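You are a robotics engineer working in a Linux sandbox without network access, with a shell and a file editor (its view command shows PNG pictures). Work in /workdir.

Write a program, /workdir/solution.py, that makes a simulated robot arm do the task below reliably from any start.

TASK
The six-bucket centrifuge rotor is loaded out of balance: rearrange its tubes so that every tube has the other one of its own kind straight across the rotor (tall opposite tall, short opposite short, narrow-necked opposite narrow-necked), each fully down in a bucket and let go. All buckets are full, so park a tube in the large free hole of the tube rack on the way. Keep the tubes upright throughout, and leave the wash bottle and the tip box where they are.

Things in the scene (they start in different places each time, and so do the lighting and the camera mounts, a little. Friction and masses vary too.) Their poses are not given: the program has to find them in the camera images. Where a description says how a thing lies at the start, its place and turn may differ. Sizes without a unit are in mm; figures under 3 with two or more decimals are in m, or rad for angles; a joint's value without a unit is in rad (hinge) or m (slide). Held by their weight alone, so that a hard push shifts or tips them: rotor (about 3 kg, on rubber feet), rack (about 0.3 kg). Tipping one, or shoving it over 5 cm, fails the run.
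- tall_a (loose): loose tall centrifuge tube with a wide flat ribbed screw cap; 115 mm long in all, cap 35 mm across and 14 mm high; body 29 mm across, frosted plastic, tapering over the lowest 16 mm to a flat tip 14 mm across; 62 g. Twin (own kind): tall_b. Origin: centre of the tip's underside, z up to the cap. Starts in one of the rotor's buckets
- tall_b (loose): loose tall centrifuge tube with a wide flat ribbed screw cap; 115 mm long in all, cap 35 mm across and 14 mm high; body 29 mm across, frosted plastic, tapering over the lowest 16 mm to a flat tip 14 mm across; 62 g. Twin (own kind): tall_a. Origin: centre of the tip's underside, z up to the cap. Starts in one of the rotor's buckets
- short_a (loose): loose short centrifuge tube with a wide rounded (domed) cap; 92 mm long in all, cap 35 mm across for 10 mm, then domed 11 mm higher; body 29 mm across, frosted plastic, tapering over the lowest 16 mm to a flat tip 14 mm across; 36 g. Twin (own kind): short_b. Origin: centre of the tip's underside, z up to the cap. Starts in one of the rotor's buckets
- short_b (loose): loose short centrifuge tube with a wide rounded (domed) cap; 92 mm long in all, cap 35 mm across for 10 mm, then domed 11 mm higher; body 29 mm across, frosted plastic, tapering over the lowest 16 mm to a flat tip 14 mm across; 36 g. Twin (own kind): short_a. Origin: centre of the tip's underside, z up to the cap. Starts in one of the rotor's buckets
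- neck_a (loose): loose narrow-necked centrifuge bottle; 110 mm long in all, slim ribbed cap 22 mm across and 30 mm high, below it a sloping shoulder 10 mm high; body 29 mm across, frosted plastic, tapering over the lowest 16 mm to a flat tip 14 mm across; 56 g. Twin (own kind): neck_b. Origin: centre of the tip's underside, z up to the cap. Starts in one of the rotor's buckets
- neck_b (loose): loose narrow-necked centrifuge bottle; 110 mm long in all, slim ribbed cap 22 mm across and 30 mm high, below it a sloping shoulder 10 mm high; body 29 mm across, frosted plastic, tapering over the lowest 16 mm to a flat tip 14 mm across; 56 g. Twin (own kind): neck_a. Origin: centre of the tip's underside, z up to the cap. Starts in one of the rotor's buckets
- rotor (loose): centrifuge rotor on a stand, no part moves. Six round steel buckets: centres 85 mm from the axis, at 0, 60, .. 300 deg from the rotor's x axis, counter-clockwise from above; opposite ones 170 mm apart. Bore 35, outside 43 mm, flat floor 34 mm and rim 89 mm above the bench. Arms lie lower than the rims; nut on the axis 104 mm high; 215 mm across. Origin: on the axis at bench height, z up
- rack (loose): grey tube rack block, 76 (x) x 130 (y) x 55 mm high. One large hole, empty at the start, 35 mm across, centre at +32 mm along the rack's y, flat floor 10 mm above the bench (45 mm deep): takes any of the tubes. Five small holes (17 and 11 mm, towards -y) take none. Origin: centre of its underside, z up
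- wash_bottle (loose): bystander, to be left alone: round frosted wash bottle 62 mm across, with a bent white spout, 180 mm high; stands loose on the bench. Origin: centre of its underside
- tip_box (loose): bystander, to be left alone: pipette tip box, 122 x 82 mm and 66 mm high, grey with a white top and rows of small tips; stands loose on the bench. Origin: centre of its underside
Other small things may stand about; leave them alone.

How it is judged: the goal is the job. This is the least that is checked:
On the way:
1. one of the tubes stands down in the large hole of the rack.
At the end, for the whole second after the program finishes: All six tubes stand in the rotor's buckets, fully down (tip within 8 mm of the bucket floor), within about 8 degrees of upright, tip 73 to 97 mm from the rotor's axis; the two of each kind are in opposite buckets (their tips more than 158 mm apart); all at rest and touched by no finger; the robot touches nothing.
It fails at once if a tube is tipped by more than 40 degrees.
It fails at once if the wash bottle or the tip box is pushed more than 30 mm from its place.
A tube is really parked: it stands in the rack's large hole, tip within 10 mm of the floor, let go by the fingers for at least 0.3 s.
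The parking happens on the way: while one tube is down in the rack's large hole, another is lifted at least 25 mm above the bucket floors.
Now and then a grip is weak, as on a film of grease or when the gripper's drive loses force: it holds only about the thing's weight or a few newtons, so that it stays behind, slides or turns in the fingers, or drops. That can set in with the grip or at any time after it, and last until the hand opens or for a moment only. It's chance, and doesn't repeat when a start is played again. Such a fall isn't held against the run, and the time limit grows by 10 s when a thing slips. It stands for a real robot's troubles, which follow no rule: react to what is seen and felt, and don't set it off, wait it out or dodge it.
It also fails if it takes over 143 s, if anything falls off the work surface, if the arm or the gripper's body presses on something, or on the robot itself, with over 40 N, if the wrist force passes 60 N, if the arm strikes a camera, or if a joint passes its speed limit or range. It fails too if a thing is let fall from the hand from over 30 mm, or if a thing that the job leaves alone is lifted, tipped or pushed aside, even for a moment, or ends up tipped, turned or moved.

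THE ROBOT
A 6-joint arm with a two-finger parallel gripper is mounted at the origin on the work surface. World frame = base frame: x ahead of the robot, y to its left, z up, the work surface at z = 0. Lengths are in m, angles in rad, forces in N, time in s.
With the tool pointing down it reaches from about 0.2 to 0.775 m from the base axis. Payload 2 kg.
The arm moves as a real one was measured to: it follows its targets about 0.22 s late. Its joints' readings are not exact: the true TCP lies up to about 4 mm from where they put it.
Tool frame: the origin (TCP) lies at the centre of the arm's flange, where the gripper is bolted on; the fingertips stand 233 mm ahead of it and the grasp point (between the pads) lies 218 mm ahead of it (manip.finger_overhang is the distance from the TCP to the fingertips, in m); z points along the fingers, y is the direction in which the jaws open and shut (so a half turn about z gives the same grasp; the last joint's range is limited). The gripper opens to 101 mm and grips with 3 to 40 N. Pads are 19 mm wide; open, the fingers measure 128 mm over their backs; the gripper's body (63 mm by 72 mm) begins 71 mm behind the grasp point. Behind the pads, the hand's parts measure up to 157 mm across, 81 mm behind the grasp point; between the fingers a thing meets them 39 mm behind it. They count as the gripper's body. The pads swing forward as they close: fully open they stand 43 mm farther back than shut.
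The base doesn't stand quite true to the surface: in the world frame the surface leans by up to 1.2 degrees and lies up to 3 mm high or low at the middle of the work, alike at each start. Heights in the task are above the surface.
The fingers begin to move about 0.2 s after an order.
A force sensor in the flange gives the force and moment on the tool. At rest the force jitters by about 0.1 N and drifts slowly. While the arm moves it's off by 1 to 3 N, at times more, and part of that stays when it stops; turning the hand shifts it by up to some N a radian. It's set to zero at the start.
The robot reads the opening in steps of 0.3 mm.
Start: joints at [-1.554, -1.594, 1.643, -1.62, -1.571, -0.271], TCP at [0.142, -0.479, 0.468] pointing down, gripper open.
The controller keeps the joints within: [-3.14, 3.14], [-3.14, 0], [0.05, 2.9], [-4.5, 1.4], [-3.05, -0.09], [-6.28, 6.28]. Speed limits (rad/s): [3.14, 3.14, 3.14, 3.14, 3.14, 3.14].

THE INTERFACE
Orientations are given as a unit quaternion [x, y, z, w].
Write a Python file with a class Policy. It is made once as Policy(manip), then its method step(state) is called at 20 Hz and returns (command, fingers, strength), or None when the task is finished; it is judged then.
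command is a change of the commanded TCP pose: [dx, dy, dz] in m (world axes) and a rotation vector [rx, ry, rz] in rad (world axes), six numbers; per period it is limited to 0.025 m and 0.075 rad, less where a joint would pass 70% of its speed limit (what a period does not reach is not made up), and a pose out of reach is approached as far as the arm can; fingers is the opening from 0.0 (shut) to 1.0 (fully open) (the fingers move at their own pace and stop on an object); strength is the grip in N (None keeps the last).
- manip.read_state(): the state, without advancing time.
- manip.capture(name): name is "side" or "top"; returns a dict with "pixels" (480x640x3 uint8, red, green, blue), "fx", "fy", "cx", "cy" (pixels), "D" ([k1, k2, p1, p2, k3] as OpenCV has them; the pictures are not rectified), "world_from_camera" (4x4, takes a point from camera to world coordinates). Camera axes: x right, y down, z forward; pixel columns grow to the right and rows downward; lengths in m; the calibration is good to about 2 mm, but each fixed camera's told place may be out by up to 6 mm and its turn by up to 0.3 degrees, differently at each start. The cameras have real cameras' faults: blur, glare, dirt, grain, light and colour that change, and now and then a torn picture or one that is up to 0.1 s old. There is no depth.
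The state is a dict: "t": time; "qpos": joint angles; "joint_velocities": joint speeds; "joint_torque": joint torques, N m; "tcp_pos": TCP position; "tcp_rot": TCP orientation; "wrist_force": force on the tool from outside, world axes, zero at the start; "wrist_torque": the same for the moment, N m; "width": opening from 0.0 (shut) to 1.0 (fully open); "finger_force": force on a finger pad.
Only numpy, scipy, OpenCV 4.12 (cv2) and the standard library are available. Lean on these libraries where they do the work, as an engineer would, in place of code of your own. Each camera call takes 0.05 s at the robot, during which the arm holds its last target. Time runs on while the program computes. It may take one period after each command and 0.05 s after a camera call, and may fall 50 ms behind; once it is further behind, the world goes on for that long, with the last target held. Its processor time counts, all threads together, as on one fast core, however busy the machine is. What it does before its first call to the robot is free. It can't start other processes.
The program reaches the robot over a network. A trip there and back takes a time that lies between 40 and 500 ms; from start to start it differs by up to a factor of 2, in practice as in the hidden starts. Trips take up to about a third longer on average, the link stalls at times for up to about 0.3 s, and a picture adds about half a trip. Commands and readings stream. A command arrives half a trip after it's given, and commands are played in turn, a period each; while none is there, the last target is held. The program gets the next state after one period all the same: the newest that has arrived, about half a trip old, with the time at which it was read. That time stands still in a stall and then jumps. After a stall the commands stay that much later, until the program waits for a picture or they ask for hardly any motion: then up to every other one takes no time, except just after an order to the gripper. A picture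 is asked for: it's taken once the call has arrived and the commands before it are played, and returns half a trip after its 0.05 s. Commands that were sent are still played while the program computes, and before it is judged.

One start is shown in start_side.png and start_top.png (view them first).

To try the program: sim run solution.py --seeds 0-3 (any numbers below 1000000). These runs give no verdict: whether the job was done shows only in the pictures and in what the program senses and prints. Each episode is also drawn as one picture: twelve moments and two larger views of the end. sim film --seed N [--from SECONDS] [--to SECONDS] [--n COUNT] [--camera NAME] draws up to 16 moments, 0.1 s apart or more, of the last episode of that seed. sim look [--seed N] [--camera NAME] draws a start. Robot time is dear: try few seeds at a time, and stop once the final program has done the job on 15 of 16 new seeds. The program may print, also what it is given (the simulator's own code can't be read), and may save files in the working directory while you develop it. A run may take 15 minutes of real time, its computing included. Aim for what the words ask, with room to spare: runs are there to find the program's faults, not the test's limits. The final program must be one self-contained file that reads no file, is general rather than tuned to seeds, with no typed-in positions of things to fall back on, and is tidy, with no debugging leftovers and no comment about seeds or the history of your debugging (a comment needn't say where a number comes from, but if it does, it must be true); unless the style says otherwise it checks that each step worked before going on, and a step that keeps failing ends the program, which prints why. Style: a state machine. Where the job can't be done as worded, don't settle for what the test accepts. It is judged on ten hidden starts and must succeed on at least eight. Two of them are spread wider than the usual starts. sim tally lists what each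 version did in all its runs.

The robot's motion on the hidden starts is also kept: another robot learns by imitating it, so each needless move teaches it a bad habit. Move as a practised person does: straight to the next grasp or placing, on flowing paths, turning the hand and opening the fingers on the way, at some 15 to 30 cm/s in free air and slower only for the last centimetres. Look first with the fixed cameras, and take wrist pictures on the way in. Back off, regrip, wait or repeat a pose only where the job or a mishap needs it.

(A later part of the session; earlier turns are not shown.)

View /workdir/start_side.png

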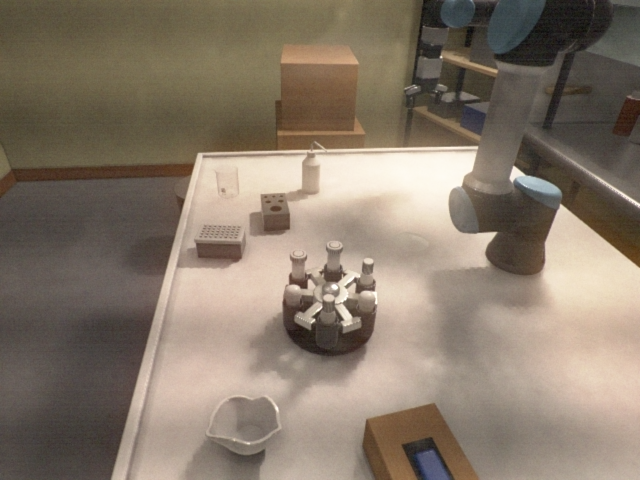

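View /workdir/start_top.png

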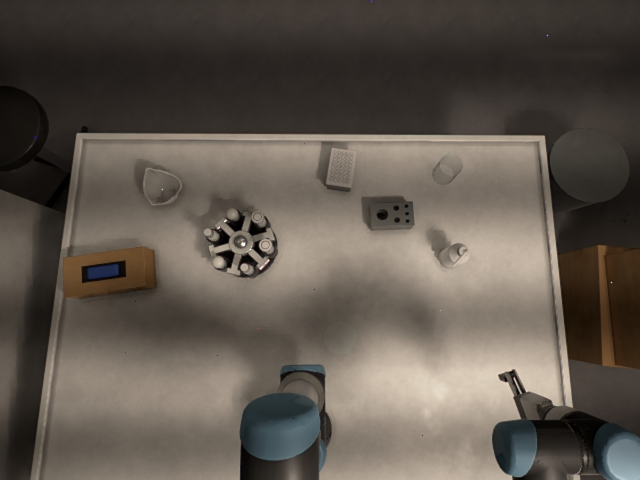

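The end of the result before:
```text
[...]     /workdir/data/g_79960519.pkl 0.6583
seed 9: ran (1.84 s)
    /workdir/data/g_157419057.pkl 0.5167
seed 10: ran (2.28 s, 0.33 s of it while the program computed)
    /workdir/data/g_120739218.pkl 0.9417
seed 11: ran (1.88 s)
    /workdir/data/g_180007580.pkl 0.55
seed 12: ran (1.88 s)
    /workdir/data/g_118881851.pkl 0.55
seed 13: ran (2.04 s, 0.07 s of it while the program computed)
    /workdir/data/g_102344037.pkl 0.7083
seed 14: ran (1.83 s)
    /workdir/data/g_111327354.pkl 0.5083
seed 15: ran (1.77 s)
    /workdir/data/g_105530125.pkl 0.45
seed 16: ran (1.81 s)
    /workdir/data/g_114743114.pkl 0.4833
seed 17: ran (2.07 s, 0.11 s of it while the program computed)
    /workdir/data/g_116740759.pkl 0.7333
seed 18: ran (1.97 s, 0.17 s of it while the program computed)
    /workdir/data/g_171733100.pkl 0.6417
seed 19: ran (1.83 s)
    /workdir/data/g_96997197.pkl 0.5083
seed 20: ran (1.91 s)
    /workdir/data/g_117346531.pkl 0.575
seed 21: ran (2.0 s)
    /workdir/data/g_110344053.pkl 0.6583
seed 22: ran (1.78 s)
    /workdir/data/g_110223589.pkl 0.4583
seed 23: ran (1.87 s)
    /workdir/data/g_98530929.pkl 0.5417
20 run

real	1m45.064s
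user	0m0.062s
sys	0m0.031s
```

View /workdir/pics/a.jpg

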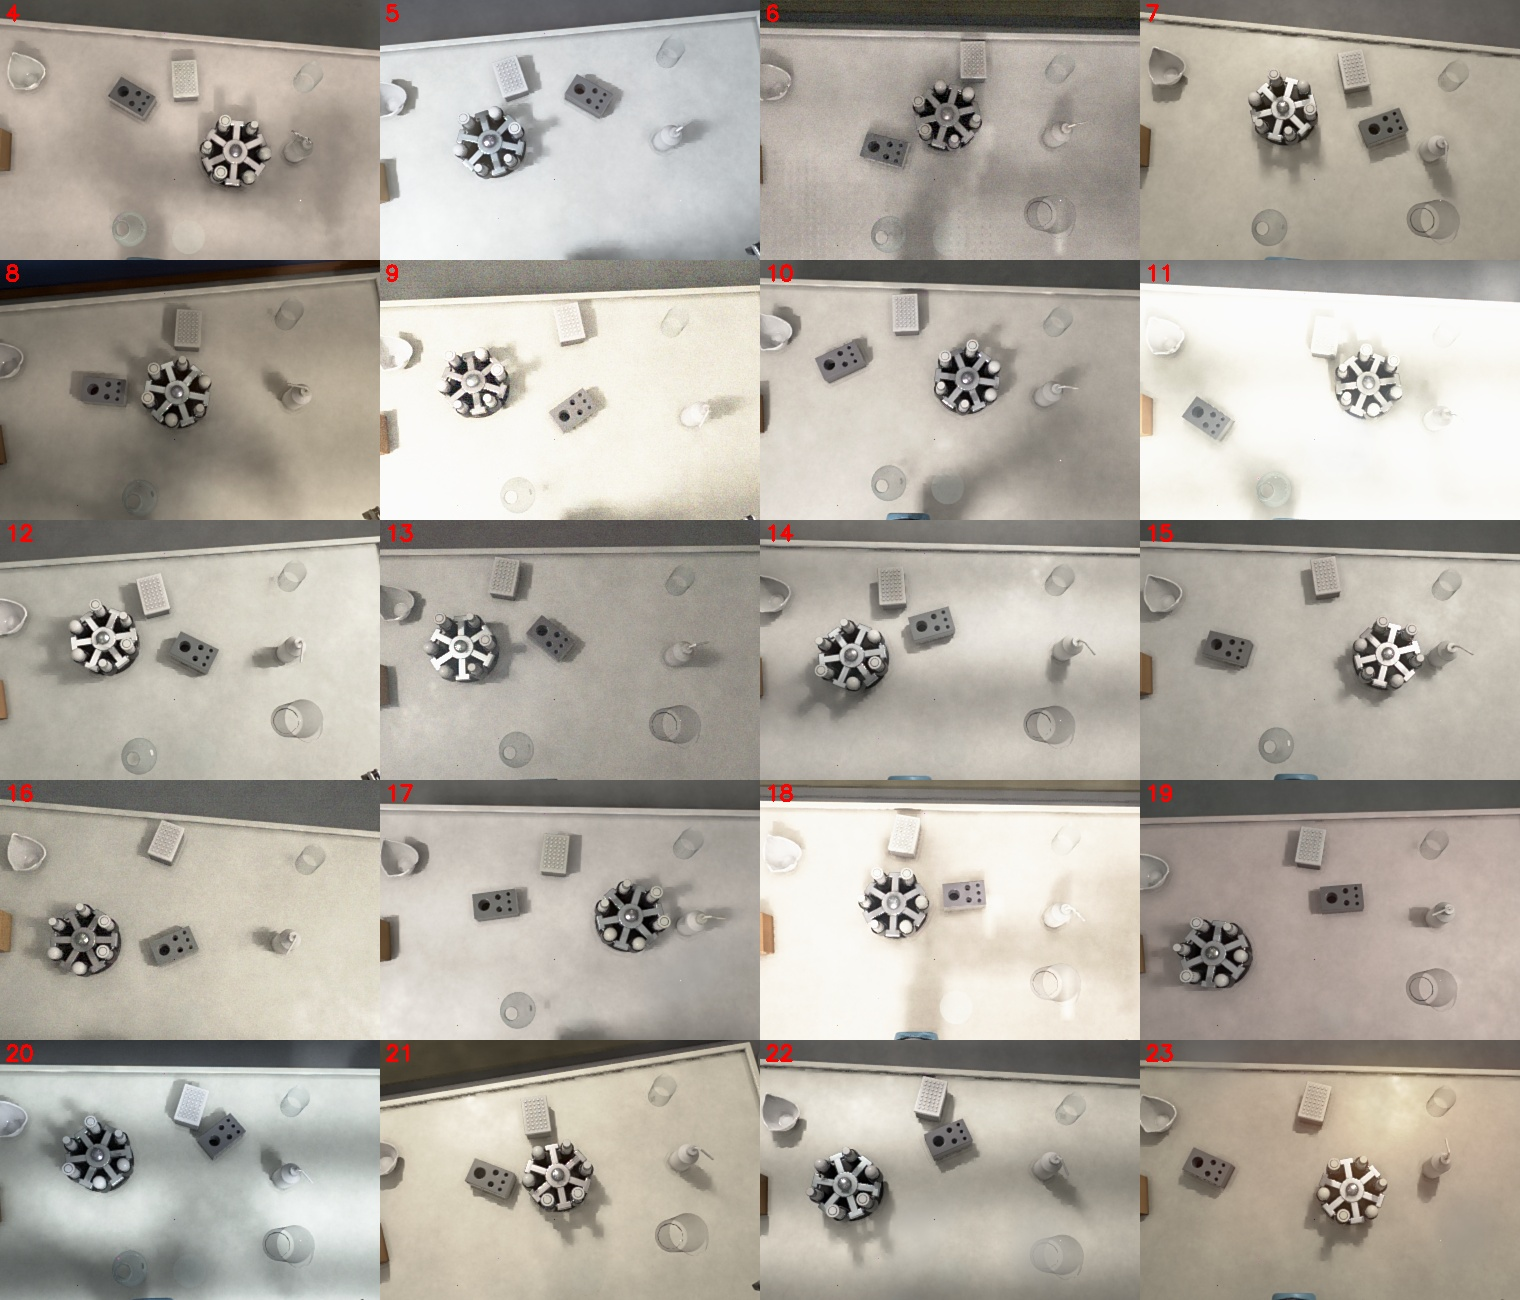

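```bash
cd /workdir; cat > dev/vis.py <<'E'
import itertools, pickle, cv2, numpy as np
cv2.setNumThreads(1)
G=dict(base_r=.100,base_h=.012,base_z=.003,b_lo=.030,arm_lo=.066,arm_hi=.080,arm_w=.009,t_in=.083,t_out=.098,t_w=.020,hub_r=.035,hub_h=.087,nut_r=.019,
  h1x=.018,h1y=-.014,h2x=.022,h2y=-.045)
class View:
    def __init__(s,shots):
        c=shots[0]
        s.grey=np.median([cv2.cvtColor(x['pixels'],cv2.COLOR_RGB2GRAY) for x in shots],axis=0).astype(np.float32)
        s.f=np.array([c['fx'],c['fy']]); s.c=np.array([c['cx'],c['cy']]); s.D=np.array(c['D'])
        T=np.array(c['world_from_camera']); s.R=T[:3,:3]; s.pos=T[:3,3]
    def project(s,P):
        q=(P-s.pos)@s.R
        x=q[...,0]/q[...,2]; y=q[...,1]/q[...,2]
        k1,k2,p1,p2,k3=s.D; r=np.minimum(x*x+y*y,1.5); g=1+r*(k1+r*(k2+r*k3))
        return np.stack([x*g+2*p1*x*y+p2*(r+2*x*x),y*g+p1*(r+2*y*y)+2*p2*x*y],-1)*s.f+s.c
    def plan(s,z):
        uv=s.project(np.dstack([GRID,np.full(GRID.shape[:2],z)])).astype(np.float32)
        return cv2.remap(s.grey,uv,None,cv2.INTER_LINEAR,borderMode=cv2.BORDER_REPLICATE)
CELL=.003
GRID=np.dstack(np.meshgrid(np.arange(.15,.9,CELL),np.arange(-.6,.6,CELL),indexing='ij'))
def rot(a): return np.array([[np.cos(a),-np.sin(a),0],[np.sin(a),np.cos(a),0],[0,0,1]])
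A=np.linspace(0,2*np.pi,32,endpoint=False); RING=np.c_[np.cos(A),np.sin(A),0*A]
def lathe(*prof): return np.vstack([RING*r+[0,0,z] for r,z in prof])
def cyl(r,a,b): return lathe((r,a),(r,b))
def box(x,y,z): return np.array(list(itertools.product(x,y,z)))
BENCH,BASE,BUCKET,ARM_SIDE,ARM_TOP,NUT,BODY,RIBS,CAP=range(9)
TUBES={'tall':[(BODY,cyl(.0145,.089,.135)),(RIBS,cyl(.0175,.135,.149)),(CAP,lathe((.0175,.149))),(RIBS,lathe((.0118,.149))),(CAP,lathe((.0092,.149)))],
 'short':[(BODY,cyl(.0145,.089,.105)),(BODY,cyl(.0175,.105,.115)),(CAP,lathe((.0175,.115),(.015,.1207),(.009,.1245),(.001,.126)))],
 'neck':[(BODY,lathe((.0145,.089),(.0145,.104),(.01,.114))),(RIBS,cyl(.011,.114,.144)),(CAP,lathe((.011,.144)))],
 'any':[(BODY,cyl(.0145,.089,.13))], None:[]}
def buckets(p): 
    a=p[2]+np.arange(6)*np.pi/3
    return np.c_[p[0]+.085*np.cos(a),p[1]+.085*np.sin(a),0*a]
def rotor_parts(v,p,kinds,off=np.zeros((6,3))):
    g=G; c=np.array([p[0],p[1],0]); B=buckets(p)
    out=[(BASE,cyl(g['base_r'],g['base_z'],g['base_h'])+c),(BASE,cyl(.025,g['base_h'],g['arm_lo'])+c)]
    out+=[(BUCKET,cyl(.0215,g['b_lo'],g['arm_lo'])+b) for b in B]
    Rs=[rot(p[2]+(k+.5)*np.pi/3).T for k in range(6)]
    arms=lambda z:[b@R+c for R in Rs for b in (box((.03,g['t_in']),(-g['arm_w'],g['arm_w']),z),box((g['t_in'],g['t_out']),(-g['t_w'],g['t_w']),z))]
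    mid=[(ARM_SIDE,a) for a in arms((g['arm_lo'],g['arm_hi']))]+[(BUCKET,cyl(.0215,g['arm_lo'],g['arm_hi'])+b) for b in B]+[(ARM_SIDE,cyl(g['hub_r'],g['arm_lo'],g['arm_hi'])+c)]
    out+=sorted(mid,key=lambda q:-np.linalg.norm(q[1].mean(0)-v.pos))
    out+=[(ARM_TOP,a) for a in arms((g['arm_hi'],))]
    out+=[(ARM_SIDE,cyl(g['hub_r'],g['arm_hi'],g['hub_h'])+c),(ARM_TOP,lathe((g['hub_r'],g['hub_h']))+c),(NUT,lathe((g['nut_r'],g['hub_h']),(g['nut_r']*.8,.098),(.005,.104))+c)]
    out+=[(BUCKET,cyl(.0215,g['arm_hi'],.089)+b) for b in B]
    for i in np.argsort(-np.linalg.norm(B-v.pos,axis=1)):
        out+=[(l,P+B[i]+off[i]) for l,P in TUBES[kinds[i]]]
    return out
def holes(): return [(0,.032,.0175),(-G['h1x'],G['h1y'],.0085),(G['h1x'],G['h1y'],.0085)]+[(k*G['h2x'],G['h2y'],.0055) for k in (-1,0,1)]
def rack_parts(v,p):
    out=[(1,box((-.038,.038),(-.065,.065),(0,.055))),(2,box((-.038,.038),(-.065,.065),(.055,)))]
    out+=[(3,lathe((r,.055))+[x,y,0]) for x,y,r in holes()]
    return [(l,(P-[0,.032,0])@rot(p[2]).T+[p[0],p[1],0]) for l,P in out]
SS=4
def window(v,parts,m=7):
    uv=v.project(np.vstack([P for _,P in parts]))
    lo=np.maximum(uv.min(0).astype(int)-m,0); hi=np.minimum(uv.max(0).astype(int)+m+1,[640,480])
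    return lo,hi
def paint(v,parts,win):
    lo,hi=win; w,h=hi-lo
    im=np.zeros((h*SS,w*SS),np.uint8)
    uv=v.project(np.vstack([P for _,P in parts]))
    uv=np.round((((uv-lo)+.5)*SS-.5)*16).astype(np.int32); k=0
    for l,P in parts:
        cv2.fillConvexPoly(im,cv2.convexHull(uv[k:k+len(P)]),l,cv2.LINE_8,4); k+=len(P)
    return im
def band(im,s=.7): return cv2.GaussianBlur(im,(0,0),s)-.9*cv2.GaussianBlur(im,(0,0),3*s)
def shade(lab,levels,s):
    im=cv2.resize(np.float32(levels)[lab],None,fx=1/SS,fy=1/SS,interpolation=cv2.INTER_AREA)
    return band(im,s).ravel()
def crop(v,win,s): return band(v.grey[win[0][1]:win[1][1],win[0][0]:win[1][0]],s).ravel()
def levels(lab,y,s):
    X=np.stack([shade(lab,e,s) for e in np.eye(lab.max()+1)],1)
    return np.linalg.lstsq(X,y,rcond=None)[0]
def fit(v,model,p,scales=(2,1.2,.7)):
    p=np.array(p,float); st=np.diag([.001,.001,.015])
    for s in scales:
        win=window(v,model(p)); y=crop(v,win,s); L=levels(paint(v,model(p),win),y,s)
        f=lambda q:shade(paint(v,model(q),win),L,s)
        J=np.stack([(f(p+d)-f(p-d))/2 for d in st],1)
        for _ in range(3):
            m=f(p); r=y-m; w=1/np.sqrt(1+(r/(1.5*r.std()))**2)
            p+=st@np.linalg.lstsq(J*w[:,None],r*w,rcond=None)[0]
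    return p,np.corrcoef(y,m)[0,1]
def hp(im): return im-cv2.GaussianBlur(im,(0,0),4)
class Ortho:
    pos=np.array([0,0,10.])
    def project(s,P): return P[...,1::-1]/CELL
def search(views,model,z,greys,half,angles):
    plans=[hp(np.log(v.plan(z)+30)) for v in views]
    plans=[q/np.sqrt(cv2.GaussianBlur(q*q,(0,0),8)+.02**2) for q in plans]
    n=int(half/CELL); win=(np.array([-n,-n]),np.array([n+1,n+1])); best=(-1,)
    for a in angles:
        t=hp(cv2.resize(np.float32(greys)[paint(Ortho(),model([0,0,a]),win)],None,fx=1/SS,fy=1/SS,interpolation=cv2.INTER_AREA))
        ms=[cv2.matchTemplate(q,t,cv2.TM_CCOEFF_NORMED) for q in plans]
        m=ms[0]+sum(cv2.dilate(x,np.ones((7,7))) for x in ms[1:])*.6
        _,sc,_,(j,i)=cv2.minMaxLoc(m)
        if sc>best[0]: best=(sc,np.r_[GRID[i+n,j+n],a])
    return best
KINDS=['tall','short','neck']
def costs(v,p,kinds):
    s=.7
    win=window(v,rotor_parts(v,p,['tall']*6)); y=crop(v,win,s)
    L=levels(paint(v,rotor_parts(v,p,kinds),win),y,s)
    if len(L)<9: L=np.r_[L[:6],L[6]*.92,L[6]*.68,L[6]*1.08]
    C=np.zeros((6,3))
    for i in range(6):
        for j,k in enumerate(KINDS):
            kk=list(kinds); kk[i]=k
            C[i,j]=np.sum((y-shade(paint(v,rotor_parts(v,p,kk),win),L,s))**2)
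    return (C-C.min(1,keepdims=True))/C.min()
def assign(C):
    r=sorted((C[range(6),a].sum(),a) for a in set(itertools.permutations([0,0,1,1,2,2])))
    return [KINDS[j] for j in r[0][1]],r[1][0]-r[0][0]
def load(s):
    o,_=pickle.load(open(f'/workdir/data/s{s}.pkl','rb'))
    return [View(o[0::2]),View(o[1::2])]
def run(V):
    sc,p=search(V[:1],lambda p:rotor_parts(Ortho(),p,['any']*6),.08,[170,30,30,120,140,140,170],.105,np.arange(10)*np.pi/30)
    kinds=['any']*6
    P=[fit(v,lambda q:rotor_parts(v,q,kinds),p,(2,1))[0] for v in V]
    kinds,_=assign(sum(costs(v,q,kinds) for v,q in zip(V,P)))
    F=[fit(v,lambda q:rotor_parts(v,q,kinds),p,(.7,)) for v,p in zip(V,P)]
    Cs=[costs(v,q[0],kinds) for v,q in zip(V,F)]
    sk,k=search(V,lambda p:rack_parts(None,p),.055,[150,100,100,30],.105,np.arange(36)*np.pi/18)
    K=[fit(v,lambda q:rack_parts(v,q),k) for v in V]
    return sc,F,kinds,Cs,sk,K
if __name__=='__main__':
    import time
    np.set_printoptions(precision=1,suppress=True,linewidth=200)
    res={}
    for s in range(24):
        V=load(s); t=time.process_time(); sc,F,kinds,Cs,sk,K=res[s]=run(V); t=time.process_time()-t
        n=lambda a:''.join(k[0] for k in a[0])+' %.2f'%a[1]; u=[1e3,1e3,57.3]
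        print(s,'%.2f'%sc,F[0][0]*u,(F[1][0]-F[0][0])*u,'%.2f %.2f'%(F[0][1],F[1][1]),n((kinds,0))[:6],n(assign(Cs[0])),n(assign(Cs[1])),'| %.2f'%sk,K[0][0]*u,(K[1][0]-K[0][0])*u,'%.2f %.2f'%(K[0][1],K[1][1]),'t %.1f'%t)
    pickle.dump(res,open('data/res.pkl','wb'))
E
export OMP_NUM_THREADS=1 OPENBLAS_NUM_THREADS=1; python3 dev/vis.py
```

```text
0 0.60 [522.4 -71.4   5.8] [-6.7  0.4  0.5] 0.86 0.78 snttsn snttsn 0.16 snttsn 0.06 | 0.77 [655.7 142.4  18.8] [-6.   4.2  0.6] 0.80 0.64 t 0.8
1 0.51 [557.9 216.1  41.4] [ 4.1 -9.3 -0. ] 0.83 0.73 ntssnt ntssnt 0.13 ntssnt 0.03 | 0.70 [647.1 -36.9 352.9] [  4.9 -10.3  -0.2] 0.76 0.69 t 0.8
2 0.49 [ 526.2 -155.6   33.1] [ 0.5  6.  -0.2] 0.83 0.79 tnnsst tnnsst 0.12 tnnsst 0.04 | 0.77 [507.   81.9 324.3] [1.3 5.8 0.7] 0.77 0.65 t 0.7
3 0.53 [639.8  48.9  29.6] [-2.6 -0.7 -0.2] 0.85 0.75 tnnsst tnnsst 0.13 tnnsst 0.04 | 0.68 [ 537.1 -144.1  332.8] [-4.6 -7.9  0.2] 0.75 0.45 t 0.8
4 0.56 [ 514.3 -216.3   28.9] [5.5 0.7 0.1] 0.89 0.74 tntssn tntssn 0.10 tntssn 0.10 | 0.96 [679.8 141.8 333.9] [4.3 7.  0.1] 0.85 0.75 t 0.8
5 0.53 [546.4 146.   42.8] [-0.5 -2.3  0.5] 0.84 0.75 tsnnts tsnnts 0.07 tsnnts 0.02 | 0.70 [ 689.4 -136.3  323.7] [ 1.6 -1.2  0.9] 0.73 0.94 t 0.9
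6 0.44 [618.9 -87.9  15. ] [-1.4 -1.2 -0.2] 0.85 0.76 sttnns sttnns 0.12 sttnns 0.05 | 0.92 [521.3 129.4 347.1] [ 1.4  2.8 -0.9] 0.82 0.80 t 0.8
7 0.43 [616.3  74.5  21.3] [2.6 0.1 0.1] 0.86 0.73 tsnnts tsnnts 0.07 tsnnts 0.05 | 0.70 [ 587.3 -203.7   25.6] [ 3.2 -3.  -0.3] 0.78 0.65 t 0.8
8 0.58 [563.2 -64.   43.7] [ -6.3 -10.4   0.1] 0.87 0.76 ttsnsn ttsnsn 0.05 ttsnsn 0.10 | 0.73 [602.6 188.8 349.8] [-4.8 -5.4 -0.2] 0.75 0.78 t 0.8
9 0.45 [615.  201.6  39.8] [-4.9  6.3  0.5] 0.84 0.70 tsnnts tsnnts 0.05 tsnnts 0.03 | 0.79 [502.  -68.4  33.7] [-1.2  9.7 -0.8] 0.78 0.68 t 0.7
10 0.61 [ 584.1 -150.2   53.6] [-1.4  6.8  0.2] 0.89 0.78 tnnsst tnnsst 0.16 tnnsst 0.07 | 0.79 [620.9 273.3  27.3] [-0.7  9.1  0. ] 0.81 0.80 t 0.6
11 0.59 [ 591.3 -188.9   10.6] [ 9.4 -8.6 -0. ] 0.89 0.75 tnnsst tnnsst 0.10 tnnsst 0.05 | 1.16 [476.4 323.  330.3] [ 7.9 -2.2 -0.9] 0.89 0.52 t 0.7
12 0.49 [618.5 161.3   4.4] [ 0.4 -4.1  0.9] 0.87 0.71 tssntn tssntn 0.12 tssntn 0.04 | 0.72 [581.6 -78.1 329. ] [ 2.3 -7.5  1. ] 0.74 0.57 t 0.8
13 0.46 [575.6 241.6  34.1] [-7.4 -6.9  0.5] 0.87 0.74 tssntn tssntn 0.08 tssntn 0.07 | 0.81 [631.1   3.  320.2] [-8.6 -8.6  0.6] 0.73 0.59 t 0.9
14 0.48 [524.3 197.    9.8] [ 4.9 -7.3 -0.1] 0.85 0.71 nntsts nntsts 0.14 nntsts 0.05 | 0.75 [624.2  -2.1  17.4] [ 5.6 -7.8 -0.8] 0.68 0.75 t 0.8
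15 0.50 [ 547.9 -242.8   16.4] [-6.3 -2.4  0.1] 0.89 0.71 tsnsnt tsnsnt 0.14 tsnsnt 0.06 | 0.82 [562.5 278.5 347.6] [-2.6  1.9  0.4] 0.74 0.84 t 0.7
16 0.51 [457.4 225.    5.3] [ 5.  -4.8  0.4] 0.88 0.71 nnsstt nnsstt 0.26 nnsstt 0.05 | 0.67 [452.9 -12.4  28.2] [ 5.9 -6.4  0.6] 0.72 0.64 t 0.8
17 0.61 [ 540.8 -243.4   12.6] [  3.5 -18.8   0.3] 0.88 0.80 nnsstt nnsstt 0.17 nnsstt 0.04 | 0.94 [569.7 193.9   9. ] [  5.9 -10.8  -0.1] 0.84 0.77 t 0.7
18 0.58 [563.2  94.6  29.8] [-1.   4.1  0.3] 0.89 0.72 tnnsst tnnsst 0.12 tnnsst 0.03 | 0.84 [598.4 -83.5   6.3] [-1.3  5.8 -0.2] 0.85 0.50 t 0.8
19 0.50 [457.4 247.8  21.9] [ 2.2 -7.6 -0.1] 0.88 0.79 tntssn tntssn 0.19 tntssn 0.12 | 0.74 [620.8 -99.4   3.3] [  3.3 -11.4  -0.7] 0.87 0.85 t 0.8
20 0.50 [597.6 169.2   8.2] [ 4.  -1.5  0.2] 0.89 0.74 tntssn tntssn 0.20 tntssn 0.10 | 0.74 [ 653.8 -182.3   39.4] [ 5.3 -3.6 -1.1] 0.70 0.70 t 0.8
21 0.51 [571.2 -61.   32. ] [-11.2  -3.1   0. ] 0.84 0.71 ssttnn ssttnn 0.06 ssttnn 0.08 | 0.79 [624. 170. 329.] [-10.9  -1.2   1.2] 0.72 0.55 t 0.8
22 0.49 [502.5 223.8  55. ] [-2.7 -2.3  0.2] 0.84 0.76 snttsn snttsn 0.09 snttsn 0.07 | 0.70 [656.  -36.8  27. ] [-1.5 -0.8  0.1] 0.62 0.79 t 0.9
23 0.57 [ 490.  -156.7   40.8] [-0.6 -3.5  0.7] 0.90 0.76 tstsnn tstsnn 0.15 tstsnn 0.06 | 0.74 [569.8 314.9 337.2] [-3.   2.6  1. ] 0.81 0.77 t 0.8
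```

```bash
cd /workdir; cat > dev/geo.py <<'E'
from vis import *
res=pickle.load(open('data/res.pkl','rb'))
Vs={s:load(s) for s in range(0,24)}
def tot(rack):
    c=0
    for s,V in Vs.items():
        sc,F,kinds,Cs,sk,K=res[s]
        for i,v in enumerate(V):
            parts=rack_parts(v,K[i][0]) if rack else rotor_parts(v,F[i][0],kinds)
            win=W.setdefault((s,i,rack),window(v,parts)); y=crop(v,win,.7); lab=paint(v,parts,win)
            c+=np.corrcoef(y,shade(lab,levels(lab,y,.7),.7))[0,1]
    return c/48
W={}
for it,st in enumerate([.002,.001,.0005]):
    for k in G:
        rack=k[0]=='h' and k[1] in '12'; b=tot(rack)
        for d in (st,-st):
            while True:
                G[k]+=d; c=tot(rack)
                if c>b: b=c
                else: G[k]-=d; break
    print({k:round(v,4) for k,v in G.items()},tot(0),tot(1))
    res={s:run(V) for s,V in Vs.items()}
d=np.array([[*(r[1][1][0]-r[1][0][0])[:2],*(r[5][1][0]-r[5][0][0])[:2]] for r in res.values()])*1e3
print(d.mean(0),d.std(0),(d[:,2:]-d[:,:2]).mean(0),(d[:,2:]-d[:,:2]).std(0))
rows=[]
for s in (0,3,9,17):
    r=[]
    for i,v in enumerate(Vs[s]):
        for parts in (rotor_parts(v,res[s][1][i][0],res[s][2]),rack_parts(v,res[s][5][i][0])):
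            win=window(v,parts); lab=paint(v,parts,win)
            im=cv2.resize(v.grey[win[0][1]:win[1][1],win[0][0]:win[1][0]],None,fx=4,fy=4,interpolation=cv2.INTER_CUBIC).clip(0,255).astype(np.uint8)
            im=np.dstack([im]*3); im[(lab!=np.roll(lab,1,0))|(lab!=np.roll(lab,1,1))]=(0,0,255)
            r.append(cv2.resize(im,(380,380)))
    rows.append(np.hstack(r))
cv2.imwrite('pics/a.jpg',np.vstack(rows))
E
export OMP_NUM_THREADS=1 OPENBLAS_NUM_THREADS=1; time python3 dev/geo.py
```

View /workdir/pics/a.jpg

```text
{'base_r': 0.098, 'base_h': 0.008, 'base_z': 0.001, 'b_lo': 0.032, 'arm_lo': 0.064, 'arm_hi': 0.082, 'arm_w': 0.009, 't_in': 0.083, 't_out': 0.098, 't_w': 0.02, 'hub_r': 0.035, 'hub_h': 0.085, 'nut_r': 0.023, 'h1x': 0.02, 'h1y': -0.012, 'h2x': 0.024, 'h2y': -0.045} 0.8162758975134473 0.7441543218126282
{'base_r': 0.098, 'base_h': 0.008, 'base_z': 0.001, 'b_lo': 0.033, 'arm_lo': 0.065, 'arm_hi': 0.082, 'arm_w': 0.009, 't_in': 0.082, 't_out': 0.098, 't_w': 0.02, 'hub_r': 0.036, 'hub_h': 0.085, 'nut_r': 0.022, 'h1x': 0.019, 'h1y': -0.012, 'h2x': 0.024, 'h2y': -0.045} 0.8239612491143125 0.7496128178835612
{'base_r': 0.0975, 'base_h': 0.009, 'base_z': 0.001, 'b_lo': 0.033, 'arm_lo': 0.0655, 'arm_hi': 0.0815, 'arm_w': 0.0095, 't_in': 0.0815, 't_out': 0.0985, 't_w': 0.02, 'hub_r': 0.0365, 'hub_h': 0.085, 'nut_r': 0.022, 'h1x': 0.019, 'h1y': -0.0125, 'h2x': 0.024, 'h2y': -0.0445} 0.8266507527087296 0.750416068821757
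[ 0.22145017 -2.0079452   0.27556136 -1.58519334] [4.88427435 5.85992625 4.78729774 6.3957147 ] [0.05411119 0.42275186] [1.46933369 4.07944337]

real	2m24.275s
user	2m20.527s
sys	0m1.518s
```

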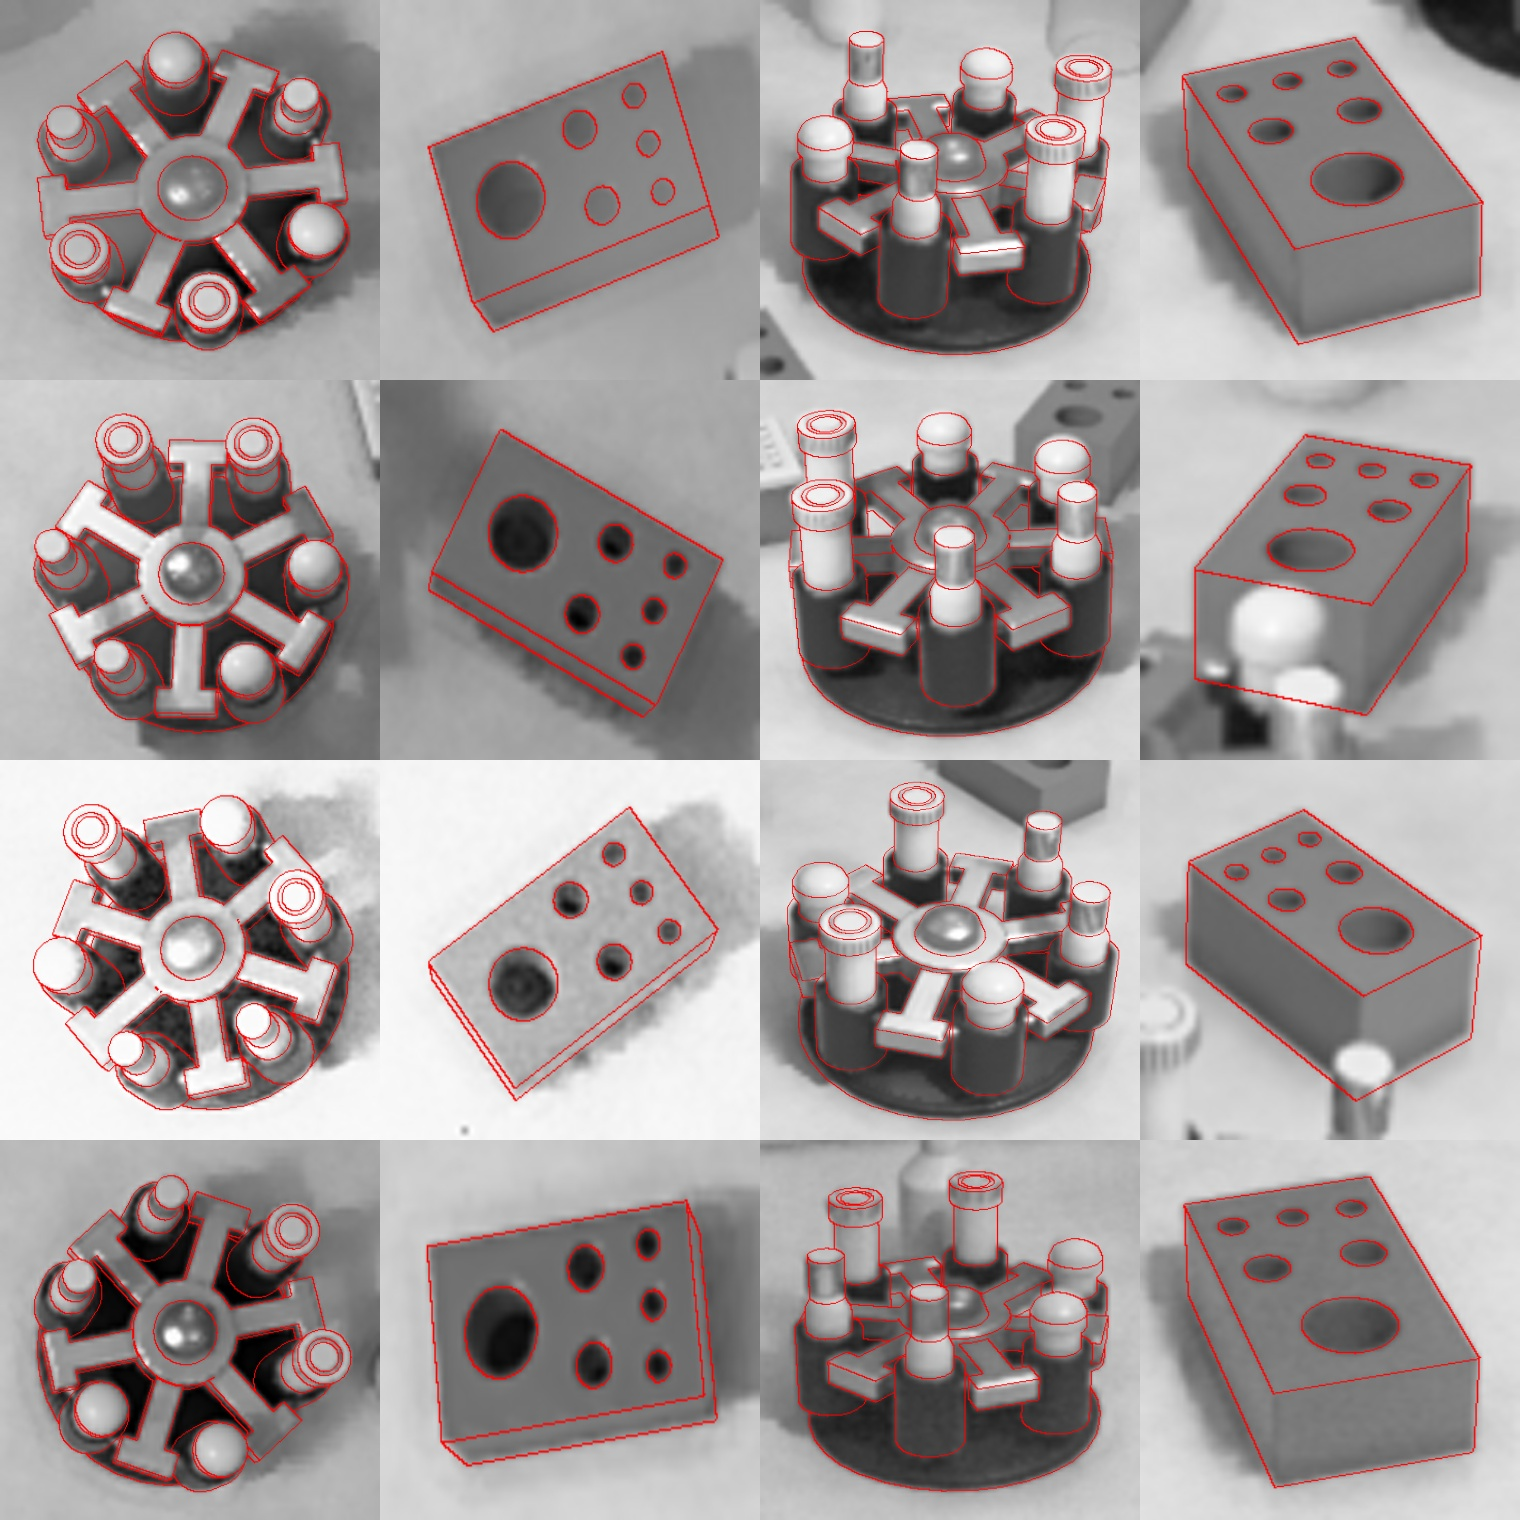

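```bash
cd /workdir; python3 - <<'E'
import re
s=open('dev/vis.py').read()
s=re.sub(r"G=dict\(.*?\)\nclass","G={'base_r': 0.0975, 'base_h': 0.009, 'base_z': 0.001, 'b_lo': 0.033, 'arm_lo': 0.0655, 'arm_hi': 0.0815, 'arm_w': 0.0095, 't_in': 0.0815, 't_out': 0.0985, 't_w': 0.02, 'hub_r': 0.0365, 'hub_h': 0.085, 'nut_r': 0.022, 'h1x': 0.019, 'h1y': -0.0125, 'h2x': 0.024, 'h2y': -0.0445}\nclass",s,1,re.S)
open('dev/vis.py','w').write(s)
E
export OMP_NUM_THREADS=1; python3 dev/vis.py >/dev/null; cat > dev/tilt.py <<'E'
from vis import *
res=pickle.load(open('data/res.pkl','rb')); R=[]
for s,r in res.items():
    V=load(s); row=[]
    for F,h in ((r[1],.07),(r[5],.045)):
        A=np.zeros((3,3));b=np.zeros(3)
        for v,f in zip(V,F):
            d=np.r_[f[0][:2],h]-v.pos; d/=np.linalg.norm(d); M=np.eye(3)-np.outer(d,d); A+=M; b+=M@v.pos
        row.append(np.linalg.solve(A,b)-[0,0,h])
    R.append(row)
R=np.array(R); d=R[:,1]-R[:,0]
c=np.linalg.lstsq(np.c_[d[:,:2],np.ones(24)],d[:,2],rcond=None); print(c[0],np.sqrt(c[1]/21),R.reshape(-1,3).mean(0),R[...,2].std())
E
python3 dev/tilt.py
sed '/^if __name__/,$d' dev/vis.py > dev/exp1.py; cat >> dev/exp1.py <<'E'
from scipy.spatial.transform import Rotation as Ro
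def down(a): return Ro.from_matrix(np.array([[-np.sin(a),np.cos(a),0],[np.cos(a),np.sin(a),0],[0,0,-1]]).T)
class Policy:
    def __init__(s,m): s.m=m; s.g=s.run(); s.log=[]; s.pics=[]; s.w=.55; s.f=10; s.tag=''
    def step(s,st):
        s.st=st
        c=next(s.g,None)
        if c is None:
            pickle.dump((s.log,s.pics,s.res),open('/workdir/data/exp1.pkl','wb')); return None
        s.log.append((s.tag,s.p.copy(),s.w,dict(st)))
        return c,s.w,s.f
    def go(s,p,v=.25,R=None):
        p=np.array(p)+[0,0,.2185]; p0=s.p.copy(); n=int(np.linalg.norm(p-p0)/v*20*1.5)+3
        rv=np.zeros(3) if R is None else (R*s.R.inv()).as_rotvec()
        if R is not None: s.R=R
        u=np.linspace(0,1,n+1); u=np.diff(u*u*(3-2*u))
        for k in u: s.p=s.p+(p-p0)*k; yield np.r_[(p-p0)*k,rv*k]
    def wait(s,t):
        for _ in range(int(t*20)): yield np.zeros(6)
    def snap(s): s.pics.append((dict(s.m.capture('top')),dict(s.m.capture('side')),dict(s.m.read_state())))
    def run(s):
        s.p=np.array(s.st['tcp_pos']); s.R=Ro.from_quat(s.st['tcp_rot'])
        s.snap(); V=[View([s.pics[0][0]]),View([s.pics[0][1]])]
        sc,F,kinds,Cs,sk,K=s.res=run(V); p=(F[0][0]+F[1][0])/2; B=buckets(p)
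        b=B[kinds.index('tall')]; d=V[1].pos-b; a=np.arctan2(d[1],d[0])+np.pi
        s.tag='go'
        yield from s.go(b+[0,0,.25],R=down(a)); yield from s.wait(.5); s.snap()
        yield from s.go(b+[0,0,.185]); yield from s.wait(.5); s.snap()
        yield from s.go(b+[0,0,.138],.1); yield from s.wait(.5); s.tag='close'; s.w=0; yield from s.wait(1.5); s.snap()
        s.tag='lift'; yield from s.go(b+[0,0,.148],.1); yield from s.wait(.7)
        c=s.p.copy()
        for ax in ([0,1,0],[0,-1,0],[1,0,0],[-1,0,0]):
            s.tag='probe%s'%ax; f0=s.st['wrist_force']
            for k in range(30):
                if np.linalg.norm(s.st['wrist_force']-f0)>4: break
                s.p=s.p+np.array(ax)*.0003; yield np.r_[np.array(ax)*.0003,0,0,0]
            yield from s.wait(.4); s.tag='back'
            yield from s.go(c-[0,0,.2185],.05); yield from s.wait(.4)
        s.tag='press'; yield from s.go(b+[0,0,.135],.03); yield from s.wait(.5)
        s.tag='open'; s.w=.55; yield from s.wait(1); s.tag='go'
        yield from s.go(b+[0,0,.25]); s.w=0
        for q in [(.36,-.2),(.65,-.2),(.68,.25),(.3,.36)]:
            s.tag='go'; yield from s.go([*q,.23],.35); yield from s.go([*q,.03],.3); yield from s.wait(.5); f0=s.st['wrist_force']; s.tag='touch'
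            for k in range(80):
                if (s.st['wrist_force']-f0)[2]>2: break
                s.p=s.p-[0,0,.0004]; yield np.r_[0,0,-.0004,0,0,0]
            print(q,s.st['tcp_pos']-[0,0,.2335],s.st['wrist_force']-f0)
            s.p=s.p+[0,0,.004]; yield np.r_[0,0,.004,0,0,0]
            s.tag='go'; yield from s.go([*q,.23],.35)
E
sim run dev/exp1.py --seeds 16; ls pics
```

```text
[-5.44918501e-03 -6.29196957e-03  9.62177719e-06] [0.00130093] [0.57305273 0.03641115 0.00099156] 0.003768878373465795
seed 16: ran (51.02 s, 0.48 s of it while the program computed)
  peaks (forces smoothed over 0.04 s; joint_speed as a share of its limit): {'wrist_N': 48.76, 'joint_speed': 0.26}
  printed:
    (0.36, -0.2) [ 0.36000118 -0.20001788  0.00331842] [-7.3595517   6.08454161 20.51376787]
    (0.65, -0.2) [ 0.64998994 -0.20000588  0.00210345] [-3.21078555  1.86856586  7.25135519]
    (0.68, 0.25) [ 0.67998351  0.25001408 -0.00162533] [-1.53183057 -0.61671452  5.11505352]
    (0.3, 0.36) [ 0.30000993  0.36003991 -0.00070098] [-3.70653022 -2.73277718 14.15805813]
seed 16 drawn, picture: /workdir/pics/film_25_16.png
1 run
a.jpg
a.png
b.png
film_25_16.png
look_1.png
look_2.png
look_3.png
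<stdin>:3: DeprecationWarning: 'count' is passed as positional argument
```

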